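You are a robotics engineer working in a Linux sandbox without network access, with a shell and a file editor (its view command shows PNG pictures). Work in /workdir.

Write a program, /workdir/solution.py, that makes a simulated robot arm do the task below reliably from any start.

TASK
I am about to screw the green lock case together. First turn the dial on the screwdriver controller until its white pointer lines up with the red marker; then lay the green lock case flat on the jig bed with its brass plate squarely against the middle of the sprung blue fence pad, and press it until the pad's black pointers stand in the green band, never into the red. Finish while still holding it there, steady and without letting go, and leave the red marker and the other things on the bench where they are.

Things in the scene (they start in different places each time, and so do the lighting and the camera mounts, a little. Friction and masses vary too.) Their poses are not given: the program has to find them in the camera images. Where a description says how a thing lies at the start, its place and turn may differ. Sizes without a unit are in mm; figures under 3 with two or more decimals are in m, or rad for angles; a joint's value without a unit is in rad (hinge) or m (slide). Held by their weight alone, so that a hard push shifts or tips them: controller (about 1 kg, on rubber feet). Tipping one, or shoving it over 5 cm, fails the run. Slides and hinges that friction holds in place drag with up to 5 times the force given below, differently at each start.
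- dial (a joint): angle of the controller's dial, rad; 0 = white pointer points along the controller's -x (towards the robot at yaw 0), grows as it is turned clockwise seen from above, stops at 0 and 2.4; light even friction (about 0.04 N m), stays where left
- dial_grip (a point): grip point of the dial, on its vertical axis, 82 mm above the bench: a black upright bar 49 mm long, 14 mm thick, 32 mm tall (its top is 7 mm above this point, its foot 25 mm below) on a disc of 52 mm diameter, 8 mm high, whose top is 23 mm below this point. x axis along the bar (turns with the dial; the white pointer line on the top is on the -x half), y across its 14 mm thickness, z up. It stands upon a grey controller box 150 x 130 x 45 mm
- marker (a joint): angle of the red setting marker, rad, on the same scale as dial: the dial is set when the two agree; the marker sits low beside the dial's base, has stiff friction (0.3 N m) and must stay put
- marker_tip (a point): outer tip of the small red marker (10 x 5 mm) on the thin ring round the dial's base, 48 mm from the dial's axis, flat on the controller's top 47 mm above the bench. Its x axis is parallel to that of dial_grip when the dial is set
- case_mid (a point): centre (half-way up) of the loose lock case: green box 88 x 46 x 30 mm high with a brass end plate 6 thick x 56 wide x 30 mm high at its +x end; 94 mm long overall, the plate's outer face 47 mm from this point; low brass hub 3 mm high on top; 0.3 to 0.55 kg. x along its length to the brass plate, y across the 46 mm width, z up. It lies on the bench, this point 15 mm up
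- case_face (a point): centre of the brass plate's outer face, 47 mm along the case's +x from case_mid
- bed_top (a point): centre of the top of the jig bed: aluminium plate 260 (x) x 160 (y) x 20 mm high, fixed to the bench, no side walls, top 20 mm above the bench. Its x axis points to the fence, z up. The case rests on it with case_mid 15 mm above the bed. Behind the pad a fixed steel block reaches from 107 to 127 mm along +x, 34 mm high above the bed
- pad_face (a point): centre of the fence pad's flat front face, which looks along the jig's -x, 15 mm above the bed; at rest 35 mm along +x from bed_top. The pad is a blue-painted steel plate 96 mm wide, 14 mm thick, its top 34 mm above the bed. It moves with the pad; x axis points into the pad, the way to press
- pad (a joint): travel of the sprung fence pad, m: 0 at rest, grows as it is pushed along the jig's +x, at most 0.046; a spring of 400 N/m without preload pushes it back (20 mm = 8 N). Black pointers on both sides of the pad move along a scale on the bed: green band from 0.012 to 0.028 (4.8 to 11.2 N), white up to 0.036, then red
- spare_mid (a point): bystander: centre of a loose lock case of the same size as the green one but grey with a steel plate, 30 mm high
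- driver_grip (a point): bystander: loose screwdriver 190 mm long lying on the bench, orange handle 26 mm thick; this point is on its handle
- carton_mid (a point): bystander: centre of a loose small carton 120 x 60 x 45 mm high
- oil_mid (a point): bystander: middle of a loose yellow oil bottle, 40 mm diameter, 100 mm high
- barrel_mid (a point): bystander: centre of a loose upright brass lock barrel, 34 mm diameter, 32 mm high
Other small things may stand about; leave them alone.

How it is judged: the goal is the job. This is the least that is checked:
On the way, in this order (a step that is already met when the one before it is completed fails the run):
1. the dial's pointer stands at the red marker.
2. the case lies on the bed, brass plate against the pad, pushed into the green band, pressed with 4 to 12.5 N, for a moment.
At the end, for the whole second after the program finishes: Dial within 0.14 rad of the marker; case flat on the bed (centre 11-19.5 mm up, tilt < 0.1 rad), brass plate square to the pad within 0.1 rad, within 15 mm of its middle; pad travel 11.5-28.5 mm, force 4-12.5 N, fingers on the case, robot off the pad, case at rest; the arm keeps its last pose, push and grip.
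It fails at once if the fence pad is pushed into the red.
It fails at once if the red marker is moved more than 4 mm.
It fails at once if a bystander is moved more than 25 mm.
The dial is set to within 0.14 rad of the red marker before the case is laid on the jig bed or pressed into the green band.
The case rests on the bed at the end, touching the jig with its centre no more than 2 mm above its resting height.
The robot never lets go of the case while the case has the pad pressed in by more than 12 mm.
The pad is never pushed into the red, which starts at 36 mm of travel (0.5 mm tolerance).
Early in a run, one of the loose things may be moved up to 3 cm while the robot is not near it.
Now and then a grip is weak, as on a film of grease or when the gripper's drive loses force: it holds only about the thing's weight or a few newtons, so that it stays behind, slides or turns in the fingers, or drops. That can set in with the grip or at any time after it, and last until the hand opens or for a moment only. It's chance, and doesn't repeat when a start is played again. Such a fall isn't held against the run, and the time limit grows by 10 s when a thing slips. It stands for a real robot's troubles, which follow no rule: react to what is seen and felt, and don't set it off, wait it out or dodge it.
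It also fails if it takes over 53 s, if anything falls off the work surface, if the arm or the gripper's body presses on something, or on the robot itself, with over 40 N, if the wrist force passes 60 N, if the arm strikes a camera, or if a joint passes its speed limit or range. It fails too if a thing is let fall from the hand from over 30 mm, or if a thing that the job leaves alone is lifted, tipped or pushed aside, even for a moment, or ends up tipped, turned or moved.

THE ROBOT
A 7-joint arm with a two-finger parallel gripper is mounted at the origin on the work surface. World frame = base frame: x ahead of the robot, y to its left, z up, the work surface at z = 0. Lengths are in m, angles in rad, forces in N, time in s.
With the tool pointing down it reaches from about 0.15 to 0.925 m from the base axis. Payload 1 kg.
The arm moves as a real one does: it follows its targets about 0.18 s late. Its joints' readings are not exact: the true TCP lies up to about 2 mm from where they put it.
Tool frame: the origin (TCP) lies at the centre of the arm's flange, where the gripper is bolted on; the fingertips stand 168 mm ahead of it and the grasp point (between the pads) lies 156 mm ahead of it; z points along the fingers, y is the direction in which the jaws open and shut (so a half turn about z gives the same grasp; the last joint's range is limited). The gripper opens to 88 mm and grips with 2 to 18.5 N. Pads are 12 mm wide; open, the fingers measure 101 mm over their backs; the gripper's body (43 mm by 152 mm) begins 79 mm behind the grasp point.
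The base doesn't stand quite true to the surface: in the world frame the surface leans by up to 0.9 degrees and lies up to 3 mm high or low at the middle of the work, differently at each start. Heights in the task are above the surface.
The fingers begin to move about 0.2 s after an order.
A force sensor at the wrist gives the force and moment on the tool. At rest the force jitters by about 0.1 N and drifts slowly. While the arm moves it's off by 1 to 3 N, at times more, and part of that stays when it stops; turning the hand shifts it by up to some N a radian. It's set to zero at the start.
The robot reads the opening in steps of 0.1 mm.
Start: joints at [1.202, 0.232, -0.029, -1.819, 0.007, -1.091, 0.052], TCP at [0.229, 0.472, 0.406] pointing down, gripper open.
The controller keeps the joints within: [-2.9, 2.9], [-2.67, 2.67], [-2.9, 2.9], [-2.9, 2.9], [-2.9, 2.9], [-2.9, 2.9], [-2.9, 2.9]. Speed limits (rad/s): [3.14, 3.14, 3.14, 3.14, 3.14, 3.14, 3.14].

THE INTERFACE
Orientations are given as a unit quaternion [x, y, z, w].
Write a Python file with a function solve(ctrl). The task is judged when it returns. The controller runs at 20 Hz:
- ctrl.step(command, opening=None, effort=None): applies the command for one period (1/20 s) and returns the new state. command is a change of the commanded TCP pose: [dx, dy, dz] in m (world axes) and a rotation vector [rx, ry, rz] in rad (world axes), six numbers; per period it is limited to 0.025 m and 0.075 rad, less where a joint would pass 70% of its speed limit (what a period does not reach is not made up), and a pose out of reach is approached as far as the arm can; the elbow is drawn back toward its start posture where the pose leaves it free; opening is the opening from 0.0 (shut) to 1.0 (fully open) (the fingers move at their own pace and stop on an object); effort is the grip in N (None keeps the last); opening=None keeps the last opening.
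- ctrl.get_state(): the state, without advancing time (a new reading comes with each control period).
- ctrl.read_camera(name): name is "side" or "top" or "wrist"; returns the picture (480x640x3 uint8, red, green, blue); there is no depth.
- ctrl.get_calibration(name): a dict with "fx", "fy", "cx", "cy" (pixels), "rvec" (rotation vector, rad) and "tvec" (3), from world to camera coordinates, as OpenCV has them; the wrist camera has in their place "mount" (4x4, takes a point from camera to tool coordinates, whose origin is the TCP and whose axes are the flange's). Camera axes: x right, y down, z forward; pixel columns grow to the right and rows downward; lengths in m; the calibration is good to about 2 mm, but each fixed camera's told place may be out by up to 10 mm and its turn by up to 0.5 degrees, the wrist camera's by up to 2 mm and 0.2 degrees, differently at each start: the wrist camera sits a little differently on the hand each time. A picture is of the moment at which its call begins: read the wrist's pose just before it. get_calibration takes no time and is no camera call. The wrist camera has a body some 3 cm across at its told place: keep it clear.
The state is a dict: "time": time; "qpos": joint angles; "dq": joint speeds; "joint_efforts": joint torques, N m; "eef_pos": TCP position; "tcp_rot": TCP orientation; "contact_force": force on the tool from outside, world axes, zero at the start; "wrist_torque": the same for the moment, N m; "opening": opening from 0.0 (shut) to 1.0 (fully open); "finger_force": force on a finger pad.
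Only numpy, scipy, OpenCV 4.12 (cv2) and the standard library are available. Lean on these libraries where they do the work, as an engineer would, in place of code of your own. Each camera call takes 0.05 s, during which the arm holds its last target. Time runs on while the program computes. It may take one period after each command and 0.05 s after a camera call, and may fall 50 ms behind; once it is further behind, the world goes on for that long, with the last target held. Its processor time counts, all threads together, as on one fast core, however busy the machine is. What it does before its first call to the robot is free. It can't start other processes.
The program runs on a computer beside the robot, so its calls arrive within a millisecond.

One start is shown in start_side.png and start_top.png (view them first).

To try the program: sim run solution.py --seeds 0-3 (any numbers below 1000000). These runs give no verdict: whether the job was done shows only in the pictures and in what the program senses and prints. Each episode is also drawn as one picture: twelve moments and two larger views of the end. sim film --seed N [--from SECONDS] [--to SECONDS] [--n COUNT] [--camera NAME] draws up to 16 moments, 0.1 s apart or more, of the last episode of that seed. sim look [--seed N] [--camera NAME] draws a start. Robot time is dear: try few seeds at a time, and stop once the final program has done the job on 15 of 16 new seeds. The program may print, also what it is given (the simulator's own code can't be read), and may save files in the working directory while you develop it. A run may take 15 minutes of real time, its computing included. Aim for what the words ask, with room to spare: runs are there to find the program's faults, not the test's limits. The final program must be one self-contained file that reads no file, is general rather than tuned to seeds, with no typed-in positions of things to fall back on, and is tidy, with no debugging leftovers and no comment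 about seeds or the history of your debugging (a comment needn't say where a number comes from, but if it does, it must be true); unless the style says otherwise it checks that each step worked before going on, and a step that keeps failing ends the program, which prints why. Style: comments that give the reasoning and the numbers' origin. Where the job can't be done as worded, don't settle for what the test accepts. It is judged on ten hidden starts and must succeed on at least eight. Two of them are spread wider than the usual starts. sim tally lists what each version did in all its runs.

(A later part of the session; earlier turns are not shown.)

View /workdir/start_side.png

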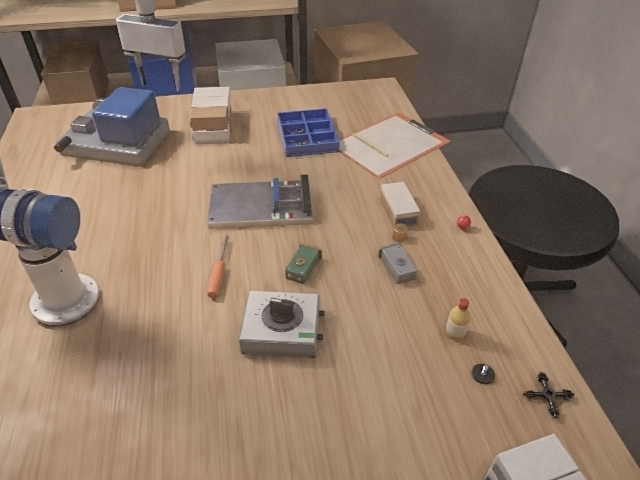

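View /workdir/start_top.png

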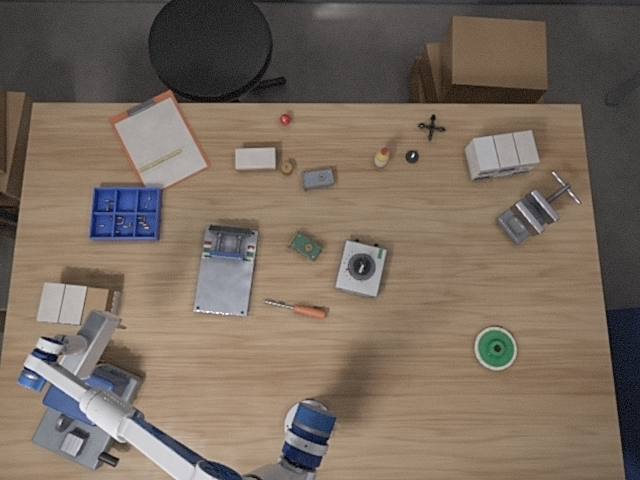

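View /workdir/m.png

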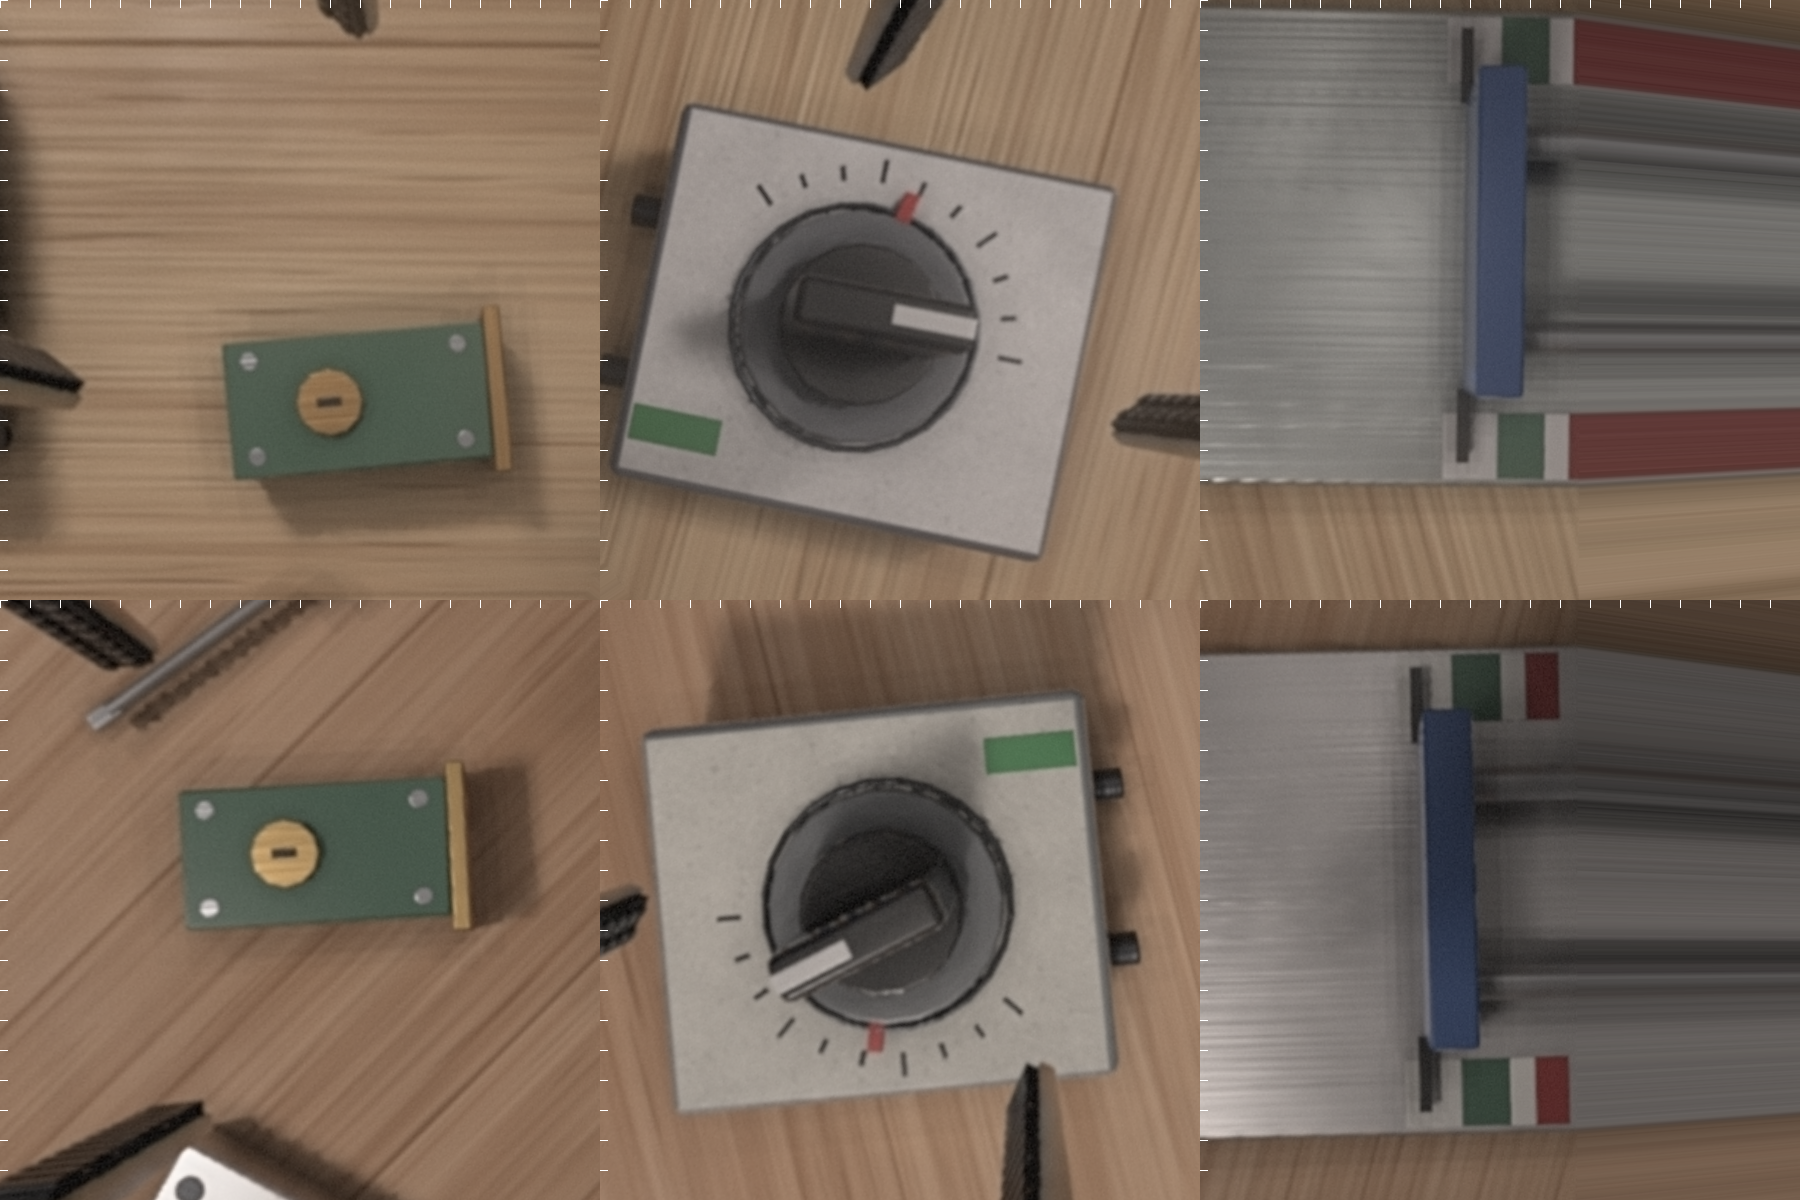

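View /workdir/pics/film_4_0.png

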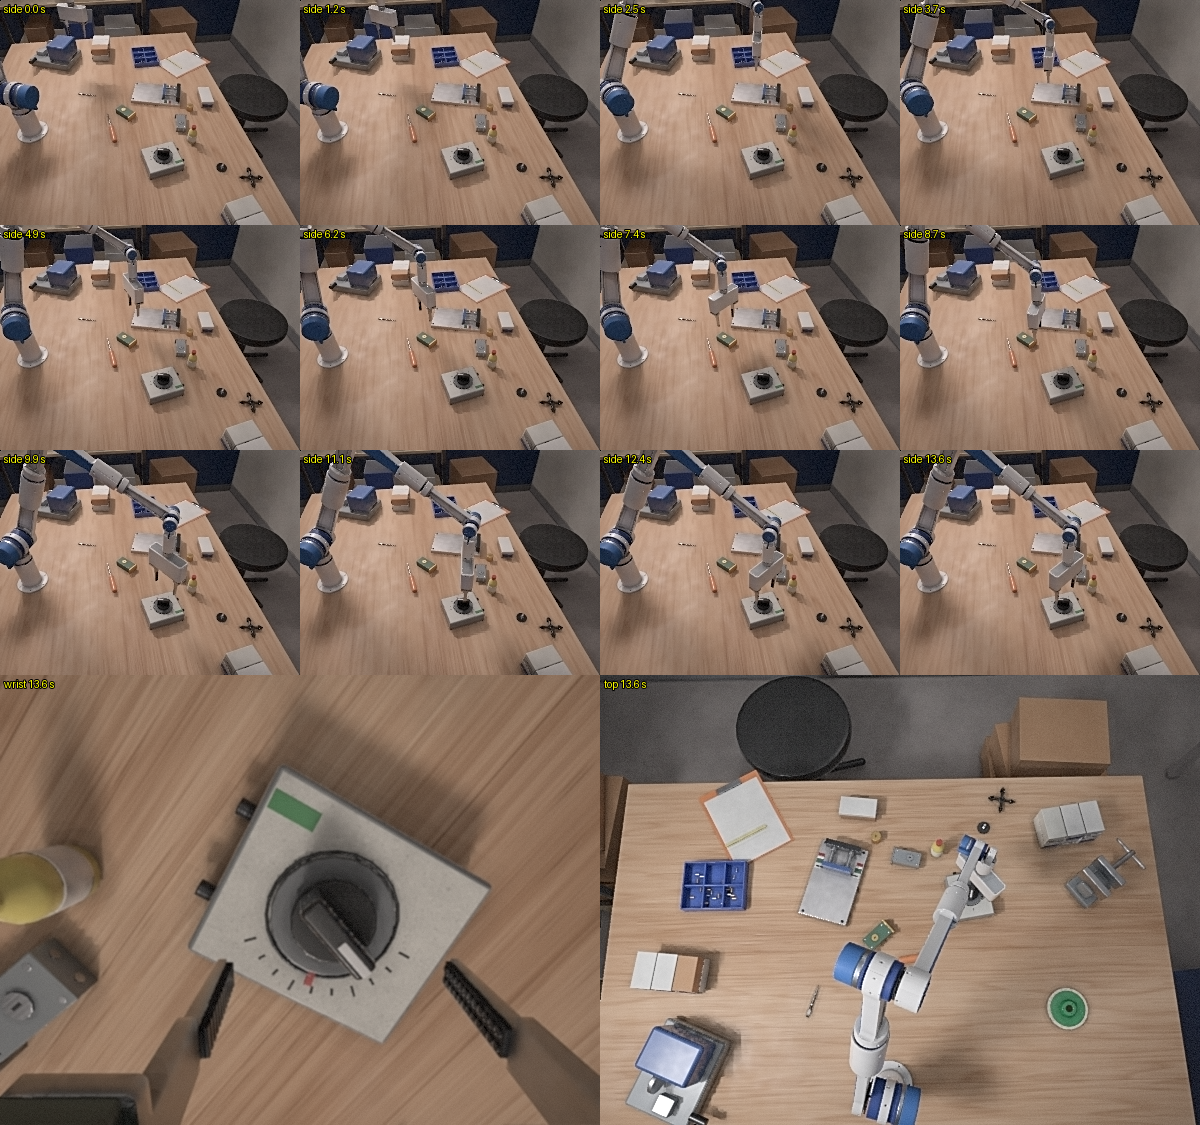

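```bash
cd /workdir; cat > solution.py <<'E'
"""Set the controller's dial to its red marker, then press the green lock case into the jig.

The top camera says roughly where things are. Each thing is then measured with the wrist camera
from just above it, so that the errors of the joint readings and the bench's lean mostly cancel.
Every step is checked by sight or by feel, and is done again if it did not work.

Units are m, rad, N and s, but the shapes of things are written in mm. A pose is the vector
[x, y, z, yaw, pitch, roll]. Sizes are from the task description unless marked "pictured": those
were read off rectified wrist pictures.
"""
import cv2
import numpy as np
from scipy.ndimage import gaussian_filter1d
from scipy.optimize import least_squares
from scipy.spatial.transform import Rotation

cv2.setNumThreads(1)  # The time of all threads counts, so more of them gain nothing.

MM = 1e-3
UP = np.array([0.0, 0.0, 1.0])

# The robot.
PERIOD = 0.05
GRASP_DEPTH = 156 * MM   # from the TCP to the grasp point
FULL_OPENING = 88 * MM
GRIP = 18.5              # the most it has: the dial may need 0.2 N m from pads 12 mm wide
SPEED = 0.45             # 90% of the controller's 25 mm a period
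TURN_SPEED = 1.4         # just under the controller's 0.075 rad a period
WRIST_SPEED = 1.9        # the controller clips a joint at 70% of 3.14 rad/s
WRIST_RANGE = 2.75       # the last joint stops at 2.9
BUMP = 15.0              # well over the sensor's errors in motion, well under the 40 N allowed
TRAVEL_HEIGHT = 135 * MM  # of the grasp point: the fingertips pass 23 mm over the oil bottle

# The things.
RING_HEIGHT = 47 * MM    # the ring and marker above the bench
BAR_TOP = 42 * MM        # above the ring
BAR_WIDTH = 14 * MM
CASE_WIDTH = 46 * MM
CASE_MID = 15 * MM       # the case's centre above what it lies on
CASE_FACE = 47 * MM      # the brass plate's face ahead of that centre
BED_HEIGHT = 20 * MM
PAD_REST = 35 * MM       # the pad's face ahead of the bed's centre
PAD_TOP = 34 * MM        # above the bed
BAND_MIDDLE = 20 * MM    # pad travel at the middle of the green band (12 to 28 mm)

DIAL_TOLERANCE = 0.05    # about a third of the 0.14 rad allowed
TRIES = 4


class StepFailed(Exception):
    """A step did not do what it should; the message says what was seen or felt."""


# ------------------------------------------------------------------------------------ geometry

def wrap(angle):
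    return (angle + np.pi) % (2 * np.pi) - np.pi


def bearing(vector):
    return np.arctan2(vector[1], vector[0])


def level_pose(position, yaw):
    return np.r_[position, yaw, 0.0, 0.0]


def turned(vector, yaw):
    return Rotation.from_euler("z", yaw).apply(vector)


def to_world(pose, points):
    return Rotation.from_euler("ZYX", pose[3:]).apply(points) + pose[:3]


def to_local(pose, points):
    return Rotation.from_euler("ZYX", pose[3:]).apply(points - pose[:3], inverse=True)


def pointing_down(yaw):
    return Rotation.from_euler("ZX", [yaw, np.pi])


def wrist_turn(position, yaw):
    """The last joint's turn from mid-range: there the tool's x points away from the base."""
    return wrap(yaw - bearing(position))


def reachable_yaw(position, yaw):
    """The hand's yaw nearest to the wanted one within the last joint's range, not wrapped."""
    return bearing(position) + np.clip(wrist_turn(position, yaw), -WRIST_RANGE, WRIST_RANGE)


# ------------------------------------------------------------------------- how the things look

def colour_features(rgb):
    """Log brightness and two log colour ratios, which shadows and lamps hardly change.

    The offset keeps the noise of dark pixels down; brightness is weighted low as it varies most.
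    """
    red, green, blue = cv2.split(np.log(rgb.astype(np.float32) + 30))
    return cv2.merge([0.35 * green, red - green, green - blue])


# Directions in that feature space.
DARK, RED, GREEN, BLUE = np.array([[-1, 0, 0], [0, 1, 0], [0, -1, 0], [0, -1, -1]], np.float32)


def box(x0, x1, y0, y1, z=0):
    return np.array([[x0, y0, z], [x1, y0, z], [x1, y1, z], [x0, y1, z]]) * MM


def disc(x, radius, z=0):
    angles = np.linspace(0, 2 * np.pi, 36, endpoint=False)
    return np.c_[x + radius * np.cos(angles), radius * np.sin(angles), np.full(36, z)] * MM


def outline(polygon, colour, spacing=3 * MM):
    """Rows of [point, anticlockwise tangent, colour that is stronger inside] round a polygon."""
    rows = []
    for start, end in zip(polygon, np.roll(polygon, -1, axis=0)):
        length = np.linalg.norm(end - start)
        count = max(1, int(length / spacing))
        rows += [[start + (end - start) * (i + 0.5) / count, (end - start) / length, colour]
                 for i in range(count)]
    return np.array(rows)


# Rough plan-view sketches, to search with. Pictured: the colours, the steel block's width, the
# ring's radius (41), the hub (radius 11, at x = -12) and the scales (56 to 78 from the axis).
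BRASS = (200, 170, 100)
JIG_SKETCH = [(box(-130, 130, -80, 80), (165, 165, 170)), (box(35, 51, -48, 48), (80, 105, 165)),
              (box(107, 129, -60, 60), (65, 65, 68))]
CONTROLLER_SKETCH = [(box(-75, 75, -65, 65), (185, 185, 182)), (disc(0, 41), (100, 100, 103)),
                     (disc(0, 26), (45, 45, 45))]
CASE_SKETCH = [(box(-47, 41, -23, 23), (75, 120, 90)), (box(41, 47, -28, 28), BRASS),
               (disc(-12, 11), BRASS)]

# Exact edges, to measure with. Bare aluminium is bluer than the wooden bench.
JIG_EDGES = np.vstack([outline(box(-130, 130, -80, 80), BLUE, 8 * MM),
                       outline(box(47, 63, 56, 78), GREEN), outline(box(47, 63, -78, -56), GREEN)])
RING_EDGES = outline(disc(0, 41), DARK)
CASE_EDGES = np.vstack([outline(box(-47, 41, -23, 23, 15), GREEN), outline(disc(-12, 11, 18), RED)])


# -------------------------------------------------------------------------------------- vision

class View:
    """A picture with the place of the camera that took it."""

    def __init__(self, image, calibration, world_to_camera):
        c = calibration
        intrinsics = np.array([[c["fx"], 0, c["cx"]], [0, c["fy"], c["cy"]], [0, 0, 1]])
        self.image = image
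        self.projection = intrinsics @ world_to_camera
        self.background = np.median(image[::8, ::8].reshape(-1, 3), axis=0)

    def project(self, points):
        pixels = points @ self.projection[:, :3].T + self.projection[:, 3]
        return pixels[:, :2] / pixels[:, 2:]

    def plan(self, pose, half_size, cell):
        """Colour features on a level grid about a pose, and the grid's x and y in that pose."""
        xs, ys = (np.arange(-half, half + cell / 2, cell) for half in half_size)
        axes = turned(np.eye(3)[:2] * cell, pose[3])
        grid_to_world = np.vstack([np.c_[axes.T, to_world(pose, [xs[0], ys[0], 0])], [0, 0, 1]])
        rgb = cv2.warpPerspective(self.image, self.projection @ grid_to_world, (len(xs), len(ys)),
                                  flags=cv2.INTER_LINEAR | cv2.WARP_INVERSE_MAP,
                                  borderValue=self.background.tolist())
        return colour_features(rgb), xs, ys

    def search(self, name, sketch, centre, half_size, cell):
        """The level pose near `centre` at which the sketch matches best, in 15 degree steps."""
        features, xs, ys = self.plan(level_pose(centre, 0), half_size, cell)
        best_score, best = 0.45, None  # True matches score about 0.6 to 0.9.
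        for yaw in np.radians(np.arange(-180, 180, 15)):
            shapes = [turned(polygon, yaw)[:, :2] / cell for polygon, _ in sketch]
            half = np.ceil(np.abs(np.vstack(shapes)).max(axis=0) + 3).astype(int)
            template = np.full((2 * half[1] + 1, 2 * half[0] + 1, 3), self.background, np.uint8)
            for shape, (_, colour) in zip(shapes, sketch):
                cv2.fillPoly(template, [np.int32((shape + half) * 16)], colour, cv2.LINE_AA, shift=4)
            scores = cv2.matchTemplate(features, colour_features(template), cv2.TM_CCOEFF_NORMED)
            _, score, _, corner = cv2.minMaxLoc(scores)
            if score > best_score:
                column, row = corner + half
                best_score, best = score, level_pose(np.add(centre, [xs[column], ys[row], 0]), yaw)
        if best is None:
            raise StepFailed(f"the {name} is not to be seen")
        return best

    def fit(self, name, edges, guess, may_tilt=False):
        """Refine a pose until the thing's edges fall on colour steps in the picture."""
        features = colour_features(self.image)
        points, tangents, colours = edges.transpose(1, 0, 2)
        # Straying this far from the guess costs as much as one edge point being a pixel out.
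        slack = np.array([0.02, 0.02, 0.005, 0.3] + 2 * [0.1 if may_tilt else 0.002])
        pose = guess
        for reach in (28, 12, 4):  # pixels searched to either side of each edge point
            at = self.project(to_world(pose, points))
            along = self.project(to_world(pose, points + MM * tangents)) - at
            outward = np.c_[-along[:, 1], along[:, 0]] / np.linalg.norm(along, axis=1)[:, None]
            offsets = np.arange(-reach, reach + 0.1, 0.25)
            rays = np.float32(at[:, None] + offsets[:, None] * outward[:, None])
            samples = cv2.remap(features, rays, None, cv2.INTER_LINEAR,
                                borderMode=cv2.BORDER_REPLICATE)
            fall = -gaussian_filter1d(np.einsum("nsc,nc->ns", samples, colours), 5, order=1) / 0.25
            found = rays[np.arange(len(rays)), fall.argmax(axis=1)]
            in_picture = np.all((at > 3) & (at < np.subtract(self.image.shape[1::-1], 4)), axis=1)
            seen = in_picture & (fall.max(axis=1) > 0.015)

            def misses(candidate):
                error = self.project(to_world(candidate, points)) - found
                return np.sum(error * outward, axis=1)[seen]

            # The robust loss discounts edge points hidden by a finger or lost in glare.
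            pose = least_squares(lambda p: np.r_[misses(p), (p - guess) / slack], pose, x_scale=slack,
                                 loss="cauchy", f_scale=reach / 6, max_nfev=15).x
        if np.sum(np.abs(misses(pose)) < 1.5) < 0.5 * len(points):
            raise StepFailed(f"the outline of the {name} does not match the picture")
        return pose


def blobs(mask, xs, ys):
    """The grid coordinates of each connected patch of a mask, largest first."""
    _, labels, stats, _ = cv2.connectedComponentsWithStats(np.uint8(mask))
    for label in 1 + np.argsort(-stats[1:, cv2.CC_STAT_AREA]):
        rows, columns = np.nonzero(labels == label)
        if len(rows) < 100:  # specks
            return
        yield np.c_[xs[columns], ys[rows]]


def marker_bearing(view, ring):
    """World direction from the dial's axis to the red marker, which lies 38 to 48 mm out."""
    features, xs, ys = view.plan(level_pose(ring, 0), (52 * MM, 52 * MM), MM / 4)
    track = np.abs(np.hypot(xs, ys[:, None]) - 43 * MM) < 7 * MM
    redness = cv2.GaussianBlur(features @ RED, (0, 0), 2)
    redness = (redness - np.median(redness[track])) * track
    patch = next(blobs(redness > max(0.12, redness.max() / 2), xs, ys), None)
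    if patch is None:
        raise StepFailed("the red marker is not to be seen")
    return bearing(patch.mean(axis=0))


def pointer_bearing(view, ring):
    """World direction of the white line on the bar (pictured: 22 x 5.5 mm).

    The line's own axis gives the angle, as that is free of parallax; its place gives the sense.
    """
    features, xs, ys = view.plan(level_pose(ring + BAR_TOP * UP, 0), (28 * MM, 28 * MM), MM / 4)
    knob = np.hypot(xs, ys[:, None]) < 27 * MM
    light = -cv2.GaussianBlur(features @ DARK, (0, 0), 1)
    black, white = np.percentile(light[knob], [50, 98])
    for share in (0.6, 0.75, 0.88):  # Higher thresholds part the line from glare on the bar.
        mask = np.uint8(knob & (light > black + share * (white - black)))
        mask = cv2.morphologyEx(mask, cv2.MORPH_OPEN,
                                cv2.getStructuringElement(cv2.MORPH_ELLIPSE, (9, 9)))
        for patch in blobs(mask, xs, ys):
            variances, axes = np.linalg.eigh(np.cov(patch.T))
            width, length = np.sqrt(12 * variances) / MM  # of a rectangle with these moments
            aside, along = patch.mean(axis=0) @ axes / MM
            if 3 < width < 8 and 17 < length < 27 and abs(aside) < 3 and abs(along) > 8:
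                return bearing(axes[:, 1] * np.sign(along))
    raise StepFailed("the dial's white pointer is not to be seen")


def pad_travel(view, jig):
    """Read the pad against the green bands in one picture, so that camera errors cancel.

    The black pointers are level with the pad's face, whose top edge the camera sees better.
    """
    def profile(y, z, colour):
        centre = to_world(jig, [PAD_REST + BAND_MIDDLE, y, z])
        features, xs, _ = view.plan(level_pose(centre, jig[3]), (28 * MM, 4 * MM), MM / 4)
        return xs, gaussian_filter1d((features @ colour).mean(axis=0), 3, order=1)

    # The strips at y = 38 cross the pad beside the case; those at y = 73 cross the scales.
    readings = []
    for side in (-1, 1):
        xs, blue_rise = profile(side * 38 * MM, PAD_TOP, BLUE)
        _, green_rise = profile(side * 73 * MM, 0, GREEN)
        if blue_rise.max() < 0.01 or green_rise.max() < 0.003:
            continue
        half_band = 32  # 8 mm in cells
        band = half_band + np.argmax(green_rise[:-2 * half_band] - green_rise[2 * half_band:])
        readings.append(BAND_MIDDLE + xs[blue_rise.argmax()] - xs[band])
    if not readings or np.ptp(readings) > 4 * MM:
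        raise StepFailed("the pad's scale cannot be read")
    return np.mean(readings)


# ------------------------------------------------------------------------------------- the arm

class Arm:
    """The arm with its tool pointing down, commanded by grasp point and yaw."""

    def __init__(self, ctrl):
        self.ctrl = ctrl
        self.state = ctrl.get_state()
        self.calibration = ctrl.get_calibration("wrist")
        self.mount = np.array(self.calibration["mount"])
        self.adopt_reading()

    @property
    def pose(self):
        """The measured grasp point and yaw."""
        tool = Rotation.from_quat(self.state["tcp_rot"]).as_matrix()
        return level_pose(self.state["eef_pos"] + GRASP_DEPTH * tool[:, 2], bearing(tool[:, 0]))

    @property
    def force(self):
        return np.array(self.state["contact_force"])

    @property
    def gap(self):
        return self.state["opening"] * FULL_OPENING

    def adopt_reading(self):
        """Take the measured pose for the controller's target, which cannot be read."""
        self.target = self.state["eef_pos"] - GRASP_DEPTH * UP
        self.rotation = Rotation.from_quat(self.state["tcp_rot"])
        self.yaw = bearing(self.target) + wrist_turn(self.target, self.pose[3])

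    def step(self, target, yaw, gap=None):
        rotation = pointing_down(yaw)
        command = np.r_[target - self.target, (rotation * self.rotation.inv()).as_rotvec()]
        self.state = self.ctrl.step(command, None if gap is None else gap / FULL_OPENING, GRIP)
        self.target, self.yaw, self.rotation = np.array(target), yaw, rotation

    def hold(self, seconds):
        """Stand still and return the mean force."""
        forces = []
        for _ in range(round(seconds / PERIOD)):
            self.step(self.target, self.yaw)
            forces.append(self.force)
        return np.mean(forces, axis=0)

    def settle(self):
        self.hold(0.2)  # The arm follows 0.18 s late.
        for _ in range(12):
            if np.abs(self.state["dq"]).max() < 0.02:
                break
            self.hold(PERIOD)

    def path(self, goal, yaw, speed):
        """Targets for a straight move with a sine-shaped speed that keeps within all limits."""
        start, start_yaw = self.target, self.yaw
        distance, turn = np.linalg.norm(goal - start), yaw - start_yaw
        wrist = turn - (bearing(goal) - bearing(start))
        at_peak = max(distance / speed, abs(turn) / TURN_SPEED, abs(wrist) / WRIST_SPEED)
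        # The last term keeps the acceleration under 1.5 m/s^2, a small load on the grip.
        duration = max(0.15, np.pi / 2 * at_peak, np.pi * np.sqrt(distance / (2 * 1.5)))
        phases = np.linspace(0, np.pi, 1 + int(np.ceil(duration / PERIOD)))[1:]
        return [(start + s * (goal - start), start_yaw + s * turn) for s in (1 - np.cos(phases)) / 2]

    def glide(self, goal, yaw=None, speed=SPEED, gap=None):
        """Send a move without waiting for the arm to catch up; back off from a collision."""
        before = self.force
        for target, target_yaw in self.path(goal, self.yaw if yaw is None else yaw, speed):
            self.step(target, target_yaw, gap)
            push = self.force - before
            if min(np.linalg.norm(push), np.linalg.norm(self.force)) > BUMP:
                self.step(self.pose[:3] + 3 * MM * push / np.linalg.norm(push), self.yaw)
                self.settle()
                raise StepFailed("the hand ran into something")

    def move(self, goal, yaw=None, speed=SPEED, gap=None):
        """Move through free space and come to rest, making up what the controller clipped."""
        self.glide(goal, yaw, speed, gap)
        self.settle()
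        yaw = self.yaw
        twist = (Rotation.from_quat(self.state["tcp_rot"]) * self.rotation.inv()).magnitude()
        if np.linalg.norm(self.pose[:3] - goal) > 3 * MM or twist > 0.015:
            self.adopt_reading()
            self.glide(goal, yaw, speed)
            self.settle()

    def rise(self):
        if self.target[2] < TRAVEL_HEIGHT - 10 * MM:
            self.glide(np.r_[self.target[:2], TRAVEL_HEIGHT])

    def set_jaws(self, gap):
        """Order an opening and wait for the fingers, which start 0.2 s late, to stop."""
        self.step(self.target, self.yaw, gap)
        self.hold(0.3)
        for _ in range(30):
            before = self.gap
            self.hold(PERIOD)
            if abs(self.gap - before) < 0.15 * MM:
                break

    def grips(self, width):
        return abs(self.gap - width) < 4 * MM

    def top_view(self):
        c = self.ctrl.get_calibration("top")
        world_to_camera = np.c_[Rotation.from_rotvec(c["rvec"]).as_matrix(), c["tvec"]]
        return View(self.ctrl.read_camera("top"), c, world_to_camera)

    def wrist_view(self):
        self.state = self.ctrl.get_state()
        image = self.ctrl.read_camera("wrist")
        tool = np.eye(4)
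        tool[:3] = np.c_[Rotation.from_quat(self.state["tcp_rot"]).as_matrix(), self.state["eef_pos"]]
        return View(image, self.calibration, np.linalg.inv(tool @ self.mount)[:3])

    def look_at(self, point, yaw, height=TRAVEL_HEIGHT, ahead=20 * MM):
        """Picture a point with the camera nearly plumb above it.

        From there no side faces show, and an error in height hardly shifts the measured place.
        The camera leans back towards the fingers, so it stands a little `ahead` of the point.
        """
        yaw = reachable_yaw(point, yaw)
        camera = [self.mount[0, 3] - ahead, -self.mount[1, 3], 0]  # The tool's y is to its right.
        goal = np.r_[point[:2], height] - turned(camera, yaw)
        self.rise()
        self.move(goal, np.clip(yaw, *(bearing(goal) + WRIST_RANGE * np.array([-1, 1]))),
                  gap=FULL_OPENING)
        return self.wrist_view()

    def correct_mount(self, first, first_yaw, second, second_yaw):
        """Correct the camera's place from two sightings of one point; return the true point.

        An error in the camera's place turns with the hand: seen = true + turned(error, yaw).
        """
        if abs(wrap(second_yaw - first_yaw)) < 0.6:  # too alike to tell the error from noise
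            return second
        error = complex(*(second - first)[:2]) / (np.exp(1j * second_yaw) - np.exp(1j * first_yaw))
        if abs(error) > 5 * MM:  # more than the mount can be out, so the point itself has moved
            return second
        self.mount[:2, 3] -= [error.real, -error.imag]
        return second - turned([error.real, error.imag, 0], second_yaw)


def report(arm, text):
    print(f"{arm.state['time']:5.1f} s  {text}")


def persist(arm, name, action):
    """Do a step, and do it again while it fails, up to TRIES times."""
    for _ in range(TRIES):
        try:
            return action()
        except StepFailed as failure:
            reason = failure
            report(arm, f"{name}: {reason}")
    raise StepFailed(f"{name} failed {TRIES} times, the last time because {reason}")


# ------------------------------------------------------------------------------ finding things

def survey(arm):
    """Rough poses of the jig, the dial and the case, searched for in front of the robot."""
    view = arm.top_view()
    things = [("jig", JIG_SKETCH, BED_HEIGHT), ("controller", CONTROLLER_SKETCH, RING_HEIGHT),
              ("green case", CASE_SKETCH, 2 * CASE_MID)]
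    return [view.search(name, sketch, [0.55, 0, height], (0.42, 0.7), 4 * MM)
            for name, sketch, height in things]


def measure_jig(arm, rough):
    # From this height and this far ahead the whole bed is in the picture, between the fingers.
    view = arm.look_at(rough[:3], rough[3], height=0.2, ahead=65 * MM)
    guess = view.search("jig", JIG_SKETCH, rough[:3], (0.21, 0.21), 4 * MM)
    jig = view.fit("jig", JIG_EDGES, guess)
    return level_pose(jig[:3], jig[3])


# ------------------------------------------------------------------------------------ the dial

class DialJob:
    """Turns the dial to its marker."""

    def __init__(self, arm, rough):
        self.arm = arm
        self.ring = rough[:3]  # centre of the ring that carries the marker
        self.pointer = None    # world direction of the white pointer
        self.error = None      # the turn that would bring it to the marker

    def read(self, yaw):
        view = self.arm.look_at(self.ring, yaw)
        guess = view.search("controller", CONTROLLER_SKETCH, self.ring, (0.16, 0.16), 4 * MM)
        if np.linalg.norm(guess[:2] - self.ring[:2]) > 15 * MM:  # The ring may leave the picture.
            view = self.arm.look_at(guess[:3], yaw)
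        self.ring = view.fit("dial", RING_EDGES, guess)[:3]
        self.pointer = pointer_bearing(view, self.ring)
        # The dial's range is under half a turn, so the short way round never meets a stop.
        self.error = wrap(marker_bearing(view, self.ring) - self.pointer)

    def grip_yaw(self):
        """Of the two ways to grip the bar, the one that keeps the wrist nearer mid-range."""
        halfway = wrap(2 * wrist_turn(self.ring, self.pointer + self.error / 2)) / 2
        return bearing(self.ring) + halfway - self.error / 2

    def measure(self):
        """Find the axis from two sides: a grip 2 mm off it would shove the controller about."""
        self.read(bearing(self.ring) + np.pi / 2)
        first, first_yaw = self.ring, self.arm.yaw
        self.read(self.grip_yaw())
        self.ring = self.arm.correct_mount(first, first_yaw, self.ring, self.arm.yaw)

    def turn(self):
        arm = self.arm
        if self.error is None:
            self.read(arm.yaw)
        if abs(self.error) > DIAL_TOLERANCE:
            yaw, turn = self.grip_yaw(), self.error
            self.error = None  # unknown from the moment the dial is touched
            # The pads take the top 23 mm of the bar, and the tips stay 7 mm above its disc.
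            grip = self.ring + (BAR_TOP - 11 * MM) * UP
            clear = BAR_WIDTH + 22 * MM
            arm.glide(grip + 35 * MM * UP, yaw, gap=clear)
            arm.move(grip, speed=0.12)
            try:
                arm.set_jaws(0)
                if not arm.grips(BAR_WIDTH):
                    raise StepFailed("the fingers did not close on the bar")
                arm.glide(grip, yaw + turn)
                arm.settle()
            finally:
                arm.set_jaws(clear)
            self.read(arm.yaw)
        if abs(self.error) > DIAL_TOLERANCE:
            raise StepFailed(f"the pointer stands {self.error:+.3f} rad from the marker")
        report(arm, f"dial set, {self.error:+.3f} rad from the marker")


# ------------------------------------------------------------------------------------ the case

class CaseJob:
    """Brings the case to the jig and presses it against the pad."""

    CLEAR = CASE_WIDTH + 16 * MM  # opening round the case; small, as neighbours may be close
    # Gripping 6 mm above the centre keeps the tips 9 mm off the bench, and the gripper's body
    # above the dial.
    GRIP_ABOVE = 6 * MM
    # Where on the bed the case is put down: its corners, 55 mm out, clear the pad by 15 mm
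    # however it is turned.
    LANDING = np.array([-35 * MM, 0, CASE_MID])

    def __init__(self, arm, rough, jig):
        self.arm, self.jig = arm, jig
        self.case = rough      # its pose when last seen
        self.in_hand = None    # its pose in the hand, while it is held
        self.hanging = None    # the force reading with the case hanging free above the bed

    def over_bed(self):
        x, y, _ = to_local(self.jig, self.case[:3])
        return -130 * MM < x < PAD_REST and abs(y) < 60 * MM

    def grip_yaw(self):
        """Along the case with the camera over the brass plate, or reversed if out of reach."""
        reversed_grip = abs(wrist_turn(self.case[:3], self.case[3])) > WRIST_RANGE
        return reachable_yaw(self.case[:3], self.case[3] + np.pi * reversed_grip)

    def locate(self):
        """Measure the case afresh: it may have been moved or dropped since it was last seen."""
        height = TRAVEL_HEIGHT
        for _ in range(TRIES):
            expected = np.r_[self.case[:2], 2 * CASE_MID + BED_HEIGHT * self.over_bed()]
            view = self.arm.look_at(expected, self.grip_yaw(), height)
            try:
                self.case = view.search("green case", CASE_SKETCH, expected, (0.2, 0.2), 2.5 * MM)
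                self.case[2] -= CASE_MID
                self.case = view.fit("green case", CASE_EDGES, self.case, may_tilt=True)
            except StepFailed:
                height += 40 * MM  # for a wider view
                continue
            if np.linalg.norm(self.case[:2] - expected[:2]) < 22 * MM:  # No side face was in view.
                return
            height = TRAVEL_HEIGHT
        raise StepFailed("the green case is not to be seen lying hub up")

    def track(self, view):
        """Measure the held case; return how far its ends have moved in the hand since last time."""
        hand = self.arm.pose
        expected = np.r_[to_world(hand, self.in_hand[:3]), hand[3:] + self.in_hand[3:]]
        self.case = expected
        if not self.arm.grips(CASE_WIDTH):
            raise StepFailed("the case is not between the fingers")
        self.case = view.fit("held case", CASE_EDGES, expected, may_tilt=True)
        self.in_hand = np.r_[to_local(hand, self.case[:3]), self.case[3:] - hand[3:]]
        ends = np.array([[CASE_FACE, 0, 0], [-CASE_FACE, 0, 0]])
        return np.linalg.norm(to_world(self.case, ends) - to_world(expected, ends), axis=1).max()

    def pick(self):
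        arm = self.arm
        self.locate()
        grip = self.case[:3] + self.GRIP_ABOVE * UP
        arm.glide(np.r_[grip[:2], TRAVEL_HEIGHT - 15 * MM], self.grip_yaw(), gap=self.CLEAR)
        arm.move(grip, speed=0.18)
        hand = arm.pose
        self.in_hand = np.r_[to_local(hand, self.case[:3]), self.case[3:] - hand[3:]]
        arm.set_jaws(0)
        self.track(arm.wrist_view())
        # A short lift shows whether the case comes along, from a height it can safely fall.
        arm.move(grip + 10 * MM * UP)
        slip = self.track(arm.wrist_view())
        if slip > 3 * MM:
            raise StepFailed(f"the case slipped {slip / MM:.0f} mm as it was lifted")

    def carry(self):
        """Bring the case over the landing place, as square to the jig as the wrist allows."""
        arm = self.arm
        landing = to_world(self.jig, self.LANDING)
        yaw = reachable_yaw(landing, self.jig[3] - self.in_hand[3])
        if self.over_bed():
            legs = [(np.r_[landing[:2], arm.target[2]], yaw)]
        else:
            # The underside starts 60 mm above the bench, over the fence (54) and the boxes (45),
            # and ends 25 mm above the bed, so that a fall would be short.
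            level = landing[2] + self.GRIP_ABOVE
            lifted = np.r_[arm.target[:2], level + 40 * MM]
            legs = [(lifted, arm.yaw), (np.r_[landing[:2], level + 25 * MM], yaw)]
            x, y, _ = to_local(self.jig, lifted) - self.LANDING
            if x > 0.4 * abs(y):  # The straight way would take the case over the fence: go round.
                beside = to_world(self.jig, self.LANDING + [0, np.sign(y) * 120 * MM, 0])
                legs.insert(1, (np.r_[beside[:2], lifted[2]], (arm.yaw + 2 * yaw) / 3))
        for goal, goal_yaw in legs:
            for target, target_yaw in arm.path(goal, goal_yaw, 0.3):
                arm.step(target, target_yaw)
                if not arm.grips(CASE_WIDTH):
                    self.case = level_pose(arm.pose[:3], arm.pose[3] + self.in_hand[3])
                    raise StepFailed("the case fell from the hand")
        arm.settle()
        return self.track(arm.wrist_view())

    def lower(self, floor):
        """Lower the case until what is beneath it, at about the height `floor`, bears it."""
        arm = self.arm
        # The measured heights are good to about 3 mm, and a tilted case touches sooner.
        clearance = self.case[2] - CASE_MID - floor - CASE_FACE * abs(self.case[4])
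        self.hanging = arm.hold(0.15)
        if clearance > 5 * MM:
            arm.glide(arm.target - (clearance - 4 * MM) * UP, speed=0.1)
        for _ in range(50):
            arm.step(arm.target - 0.4 * MM * UP, arm.yaw)
            if arm.force[2] - self.hanging[2] > 4:
                return
        raise StepFailed("nothing was felt beneath the case")

    def lay(self):
        arm = self.arm
        landing = to_world(self.jig, self.LANDING)
        yaw = reachable_yaw(landing, self.jig[3] - self.in_hand[3])
        arm.glide(np.r_[(landing - turned(self.in_hand[:3], yaw))[:2], arm.target[2]], yaw)
        self.lower(self.jig[2])

    def slide(self, distance):
        """Move the hand along the jig, keeping the case borne by the bed, which may lean."""
        arm = self.arm
        path = arm.path(arm.target + turned([distance, 0, 0], self.jig[3]), arm.yaw, 0.045)
        for target, yaw in path + 6 * path[-1:]:
            load = arm.force[2] - self.hanging[2]
            lift = np.clip((load - 5) * 0.02 * MM, -0.2 * MM, 0.3 * MM)
            arm.step(np.r_[target[:2], arm.target[2] + lift], yaw)

    def face(self):
        """The centre of the brass plate in the jig's frame."""
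        return to_local(self.jig, to_world(self.case, [CASE_FACE, 0, 0]))

    def press(self):
        """Push by distance, not by force: the sensor's 3 N of error are 7 mm of travel."""
        arm = self.arm
        self.track(arm.wrist_view())
        travel = self.face()[0] - PAD_REST
        for _ in range(3):
            self.slide(BAND_MIDDLE - travel)
            view = arm.wrist_view()
            slip, travel = self.track(view), pad_travel(view, self.jig)
            if slip > 4 * MM:
                raise StepFailed(f"the case slipped {slip / MM:.0f} mm as it was pressed")
            if abs(self.face()[0] - PAD_REST - travel) > 4 * MM:
                raise StepFailed("the brass plate is not against the pad")
            if abs(travel - BAND_MIDDLE) < 2.5 * MM:
                return
        raise StepFailed(f"the pad stays at {travel / MM:.1f} mm")

    def confirm(self):
        """Check the result with the arm still, to about half of what the task allows."""
        arm = self.arm
        force = turned(arm.hold(0.4) - self.hanging, -self.jig[3])
        view = arm.wrist_view()
        creep, travel = self.track(view), pad_travel(view, self.jig)
        aside, skew = self.face()[1], wrap(self.case[3] - self.jig[3])
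        tilt = np.hypot(*self.case[4:])
        summary = (f"pad at {travel / MM:.1f} mm, push {-force[0]:.1f} N, {force[2]:.1f} N on the "
                   f"bed, {aside / MM:+.1f} mm off the middle, skew {skew:+.3f} rad, "
                   f"tilt {tilt:.3f} rad, creep {creep / MM:.1f} mm")
        if (abs(travel - BAND_MIDDLE) > 4 * MM or abs(aside) > 7 * MM or abs(skew) > 0.05
                or tilt > 0.06 or creep > 1.5 * MM or force[2] < 1):
            raise StepFailed(f"the case is not seated ({summary})")
        report(arm, f"holding the case: {summary}")

    def let_go(self):
        """Open the hand, but only with the pad released and the case set down."""
        arm = self.arm
        if arm.grips(CASE_WIDTH):
            if self.hanging is None:
                self.lower(self.jig[2] - BED_HEIGHT * (not self.over_bed()))
            else:
                self.unload_pad()
        arm.set_jaws(self.CLEAR)
        self.in_hand = self.hanging = None

    def unload_pad(self):
        """Draw back until the pad is well short of the 12 mm beyond which one must hold on."""
        self.slide(min(0, self.LANDING[0] + 10 * MM - to_local(self.jig, self.arm.target)[0]))
        for _ in range(3):
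            if pad_travel(self.arm.wrist_view(), self.jig) < 9 * MM:
                return
            self.slide(-10 * MM)
        raise StepFailed("the pad stays pressed, so the case cannot be let go")

    def run(self):
        if self.in_hand is not None:  # The last try ended with a grip that cannot be trusted.
            self.let_go()
        self.pick()
        if abs(wrap(self.in_hand[3])) > np.pi / 2:
            # Held in reverse, the camera could not watch the pad. The bed is known to be clear,
            # so the case is turned round onto it and gripped again there.
            self.carry()
            self.let_go()
            self.pick()
        slip = self.carry()
        if slip > 3 * MM:
            raise StepFailed(f"the case slipped {slip / MM:.0f} mm as it was carried")
        if abs(self.case[4]) > 0.06:
            raise StepFailed("the case sits tilted in the hand")
        self.lay()
        self.press()
        self.confirm()


def solve(ctrl):
    arm = Arm(ctrl)
    try:
        rough_jig, rough_dial, rough_case = persist(arm, "finding the things", lambda: survey(arm))
        # The jig is fixed to the bench, so it can be measured first, while the hand is empty.
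        jig = persist(arm, "measuring the jig", lambda: measure_jig(arm, rough_jig))
        dial = DialJob(arm, rough_dial)
        persist(arm, "reading the dial", dial.measure)
        persist(arm, "setting the dial", dial.turn)
        persist(arm, "pressing the case", CaseJob(arm, rough_case, jig).run)
    except StepFailed as failure:
        report(arm, f"stopped: {failure}")
E
cat > dbg_tail.py <<'E'

import pickle, os
_solve=solve
class _C:
    def __init__(s,c): s.c=c; s.log=[]; s.pics=[]
    def step(s,cmd,o=None,e=None):
        st=s.c.step(cmd,o,_effort(s,o,e)); s.log.append((np.array(cmd),o,st)); return st
    def get_state(s): return s.c.get_state()
    def get_calibration(s,n): return s.c.get_calibration(n)
    def read_camera(s,n):
        st=s.c.get_state(); im=s.c.read_camera(n); s.pics.append((n,im,s.c.get_calibration(n),st)); return im
def _effort(s,o,e): return e
_ev=[]; _c=[None]
def _trace(cls,name):
    f=getattr(cls,name)
    def g(self,*a,**k):
        t=lambda:_c[0].log[-1][2]['time'] if _c[0].log else 0
        _ev.append((t(),name,'>'))
        r=f(self,*a,**k)
        x=r
        if name=='read': x=np.r_[self.ring,self.pointer,self.error]
        if name=='track': x=np.r_[r,self.in_hand]
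        if name=='correct_mount': x=self.mount[:3,3]-self.calibration['mount'][:3,3]
        if x is not None: _ev.append((t(),name,np.round(x,4)))
        return r
    setattr(cls,name,g)
for _k,_ns in ((View,'fit search'),(Arm,'correct_mount adopt_reading set_jaws'),(DialJob,'read turn'),(CaseJob,'pick track carry lay lower slide press confirm let_go')):
    for _n in _ns.split(): _trace(_k,_n)
def solve(ctrl):
    c=_c[0]=_C(ctrl)
    try: _solve(c)
    finally:
        tag=int(abs(ctrl.get_calibration('top')['tvec'][0])*1e6); print('tag',tag)
        pickle.dump((c.log,c.pics,_ev),open('/workdir/d/run_%d.pkl'%tag,'wb'))
E
cat > t4.py <<'E'
from solution import *
import pickle,glob,time
np.set_printoptions(suppress=True,precision=4,linewidth=160)
def mk(im,c,st):
    T=np.eye(4);T[:3]=np.c_[Rotation.from_quat(st['tcp_rot']).as_matrix(),st['eef_pos']]
    return View(im,c,np.linalg.inv(T@c['mount'])[:3])
if __name__=='__main__':
  for g in sorted(glob.glob('d/p1_*')):
    f,s,l=pickle.load(open(g,'rb'));print(g)
    for n,im,c,st in s:
        v=mk(im,c,st);p=f[n][1];t=time.time()
        try:
            if n=='jig': r=v.fit(n,JIG_EDGES,v.search(n,JIG_SKETCH,[*p,.02],(.21,.21),.004))
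            if n=='ctl':
                r=v.fit(n,RING_EDGES,v.search(n,CONTROLLER_SKETCH,[*p,.047],(.16,.16),.004))[:3];r=np.r_[r,marker_bearing(v,r),pointer_bearing(v,r)]
            if n=='case':
                q=v.search(n,CASE_SKETCH,[*p,.03],(.2,.2),.0025);q[2]-=.015;r=v.fit(n,CASE_EDGES,q,True)
        except StepFailed as e: r=e
        print(n,r,round(time.time()-t,2))
    F=np.array([a[2]['contact_force'] for a in l]);print('Fz range',F[:,2].min(),F[:,2].max())
E
python3 t4.py
```

```text
d/p1_1373.pkl
ctl [0.5899 0.2027 0.05   1.7344 3.0776] 0.1
ctl [0.5939 0.2025 0.0495 1.7355 3.0693] 0.09
case [ 0.637  -0.0036  0.0115 -1.6569 -0.0172 -0.0056] 0.12
case [ 0.6408 -0.0018  0.0106 -1.6567 -0.0025 -0.0109] 0.12
jig [ 0.592  -0.2573  0.0189  0.2728  0.0212  0.0111] 0.08
jig [ 0.5918 -0.257   0.0175  0.2733  0.0241  0.0006] 0.08
Fz range -1.466023568785598 2.4841881914554533
d/p1_22982.pkl
ctl [0.6021 0.285  0.0527 1.7217 2.7995] 0.07
ctl [0.6052 0.2846 0.0519 1.7228 2.8381] 0.07
case [ 0.6199 -0.0069  0.0152 -2.1392  0.0207 -0.0117] 0.11
case [ 0.6236 -0.0074  0.0148 -2.1378  0.0014  0.0443] 0.11
jig [ 0.5133 -0.3504  0.0169 -0.2622 -0.0057  0.0117] 0.08
jig [ 0.513  -0.3498  0.0159 -0.2628 -0.0036  0.0009] 0.1
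Fz range -1.93770568887064 1.4264669296708685
d/p1_27122.pkl
jig [ 0.628   0.1725  0.0245 -0.2852  0.0072  0.0143] 0.08
jig [ 0.6278  0.1729  0.0229 -0.2843  0.0104  0.0088] 0.08
case [ 0.445   0.0284  0.0143 -0.8366 -0.0031  0.0059] 0.12
case [ 0.4467  0.0315  0.0155 -0.8416  0.0005  0.0219] 0.11
ctl [ 0.5715 -0.266   0.0507  1.9286  2.9327] 0.07
ctl [ 0.5734 -0.2653  0.0511  1.9245  2.8679] 0.07
Fz range -1.8645724644079615 1.1823530698609186
```

```bash
cd /workdir; sed -i 's/RING_EDGES = outline(disc(0, 41), DARK)/RING_EDGES = outline(disc(0, 42), DARK)/; s/knob = np.hypot(xs, ys\[:, None\]) < 27/knob = np.hypot(xs, ys[:, None]) < 24/' solution.py; python3 t4.py | grep ctl
cat > mkdbg.sh <<'E'
cat solution.py dbg_tail.py $1 > dbg.py
E
cat > extra.py <<'E'
_sj=Arm.set_jaws
def _sj2(self,g):
    _sj(self,g); self.wrist_view()
Arm.set_jaws=_sj2
E
cat > show.py <<'E'
import pickle,sys,numpy as np,cv2
np.set_printoptions(suppress=True,precision=4,linewidth=170)
log,pics,ev=pickle.load(open(f'd/run_{sys.argv[1]}.pkl','rb'))
if len(sys.argv)>2:
    a,b=float(sys.argv[2]),float(sys.argv[3]);k=int(sys.argv[4]) if len(sys.argv)>4 else 1
    z=np.cumsum([l[0][2] for l in log])+pics[0][3]['eef_pos'][2]
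    for (c,o,s),zz in list(zip(log,z))[::k]:
        if a<=s['time']<=b: print(f"{s['time']:.2f}",((s['eef_pos']-[0,0,.156])*1e3).round(1),round(zz*1e3-156,1),s['contact_force'].round(1),s['wrist_torque'].round(2),round(s['opening']*88,1),round(s['finger_force'],1),s['qpos'][6].round(2))
else:
    for t,n,x in ev:
        if not(isinstance(x,str) and n in('fit','search','track','read')): print(f'{t:.2f}',n,x)
ims=[]
for n,im,c,st in pics[1:]:
    im=cv2.resize(im[...,::-1],(480,360));cv2.putText(im,f"{st['time']:.1f}",(5,20),0,.7,(0,255,255),2);ims.append(im)
ims=ims[-24:]
while len(ims)%4: ims.append(ims[0]*0)
cv2.imwrite('m.png',np.vstack([np.hstack(ims[i:i+4]) for i in range(0,len(ims),4)]))
E
sh mkdbg.sh extra.py; sim run dbg.py --seeds 0; python3 show.py 27122
```

View /workdir/m.png

```text
ctl [0.589  0.201  0.0437 1.7344 3.0747] 0.09
ctl [0.5928 0.2032 0.0441 1.7352 3.0703] 0.06
ctl [0.6007 0.2835 0.0465 1.7217 2.7965] 0.06
ctl [0.6037 0.2854 0.0466 1.7231 2.8093] 0.06
ctl [ 0.5702 -0.2674  0.0444  1.9281  2.9334] 0.06
ctl [ 0.572  -0.2642  0.0458  1.9247  2.9307] 0.06
seed 0: stopped at 53.00 s: out of time (53.0 s, 1.45 s of it while the program computed)
  peaks (forces smoothed over 0.04 s; joint_speed as a share of its limit): {'wrist_N': 10.94, 'joint_speed': 0.57}
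  printed:
     14.6 s  dial set, -0.006 rad from the marker
     25.5 s  pressing the case: the brass plate is not against the pad
     36.3 s  pressing the case: the brass plate is not against the pad
     48.4 s  pressing the case: the brass plate is not against the pad
seed 0 drawn, picture: /workdir/pics/film_6_0.png
1 run
Traceback (most recent call last):
  File "/workdir/show.py", line 3, in <module>
    log,pics,ev=pickle.load(open(f'd/run_{sys.argv[1]}.pkl','rb'))
                            ~~~~^^^^^^^^^^^^^^^^^^^^^^^^^^^^^^^^^
FileNotFoundError: [Errno 2] No such file or directory: 'd/run_27122.pkl'
```

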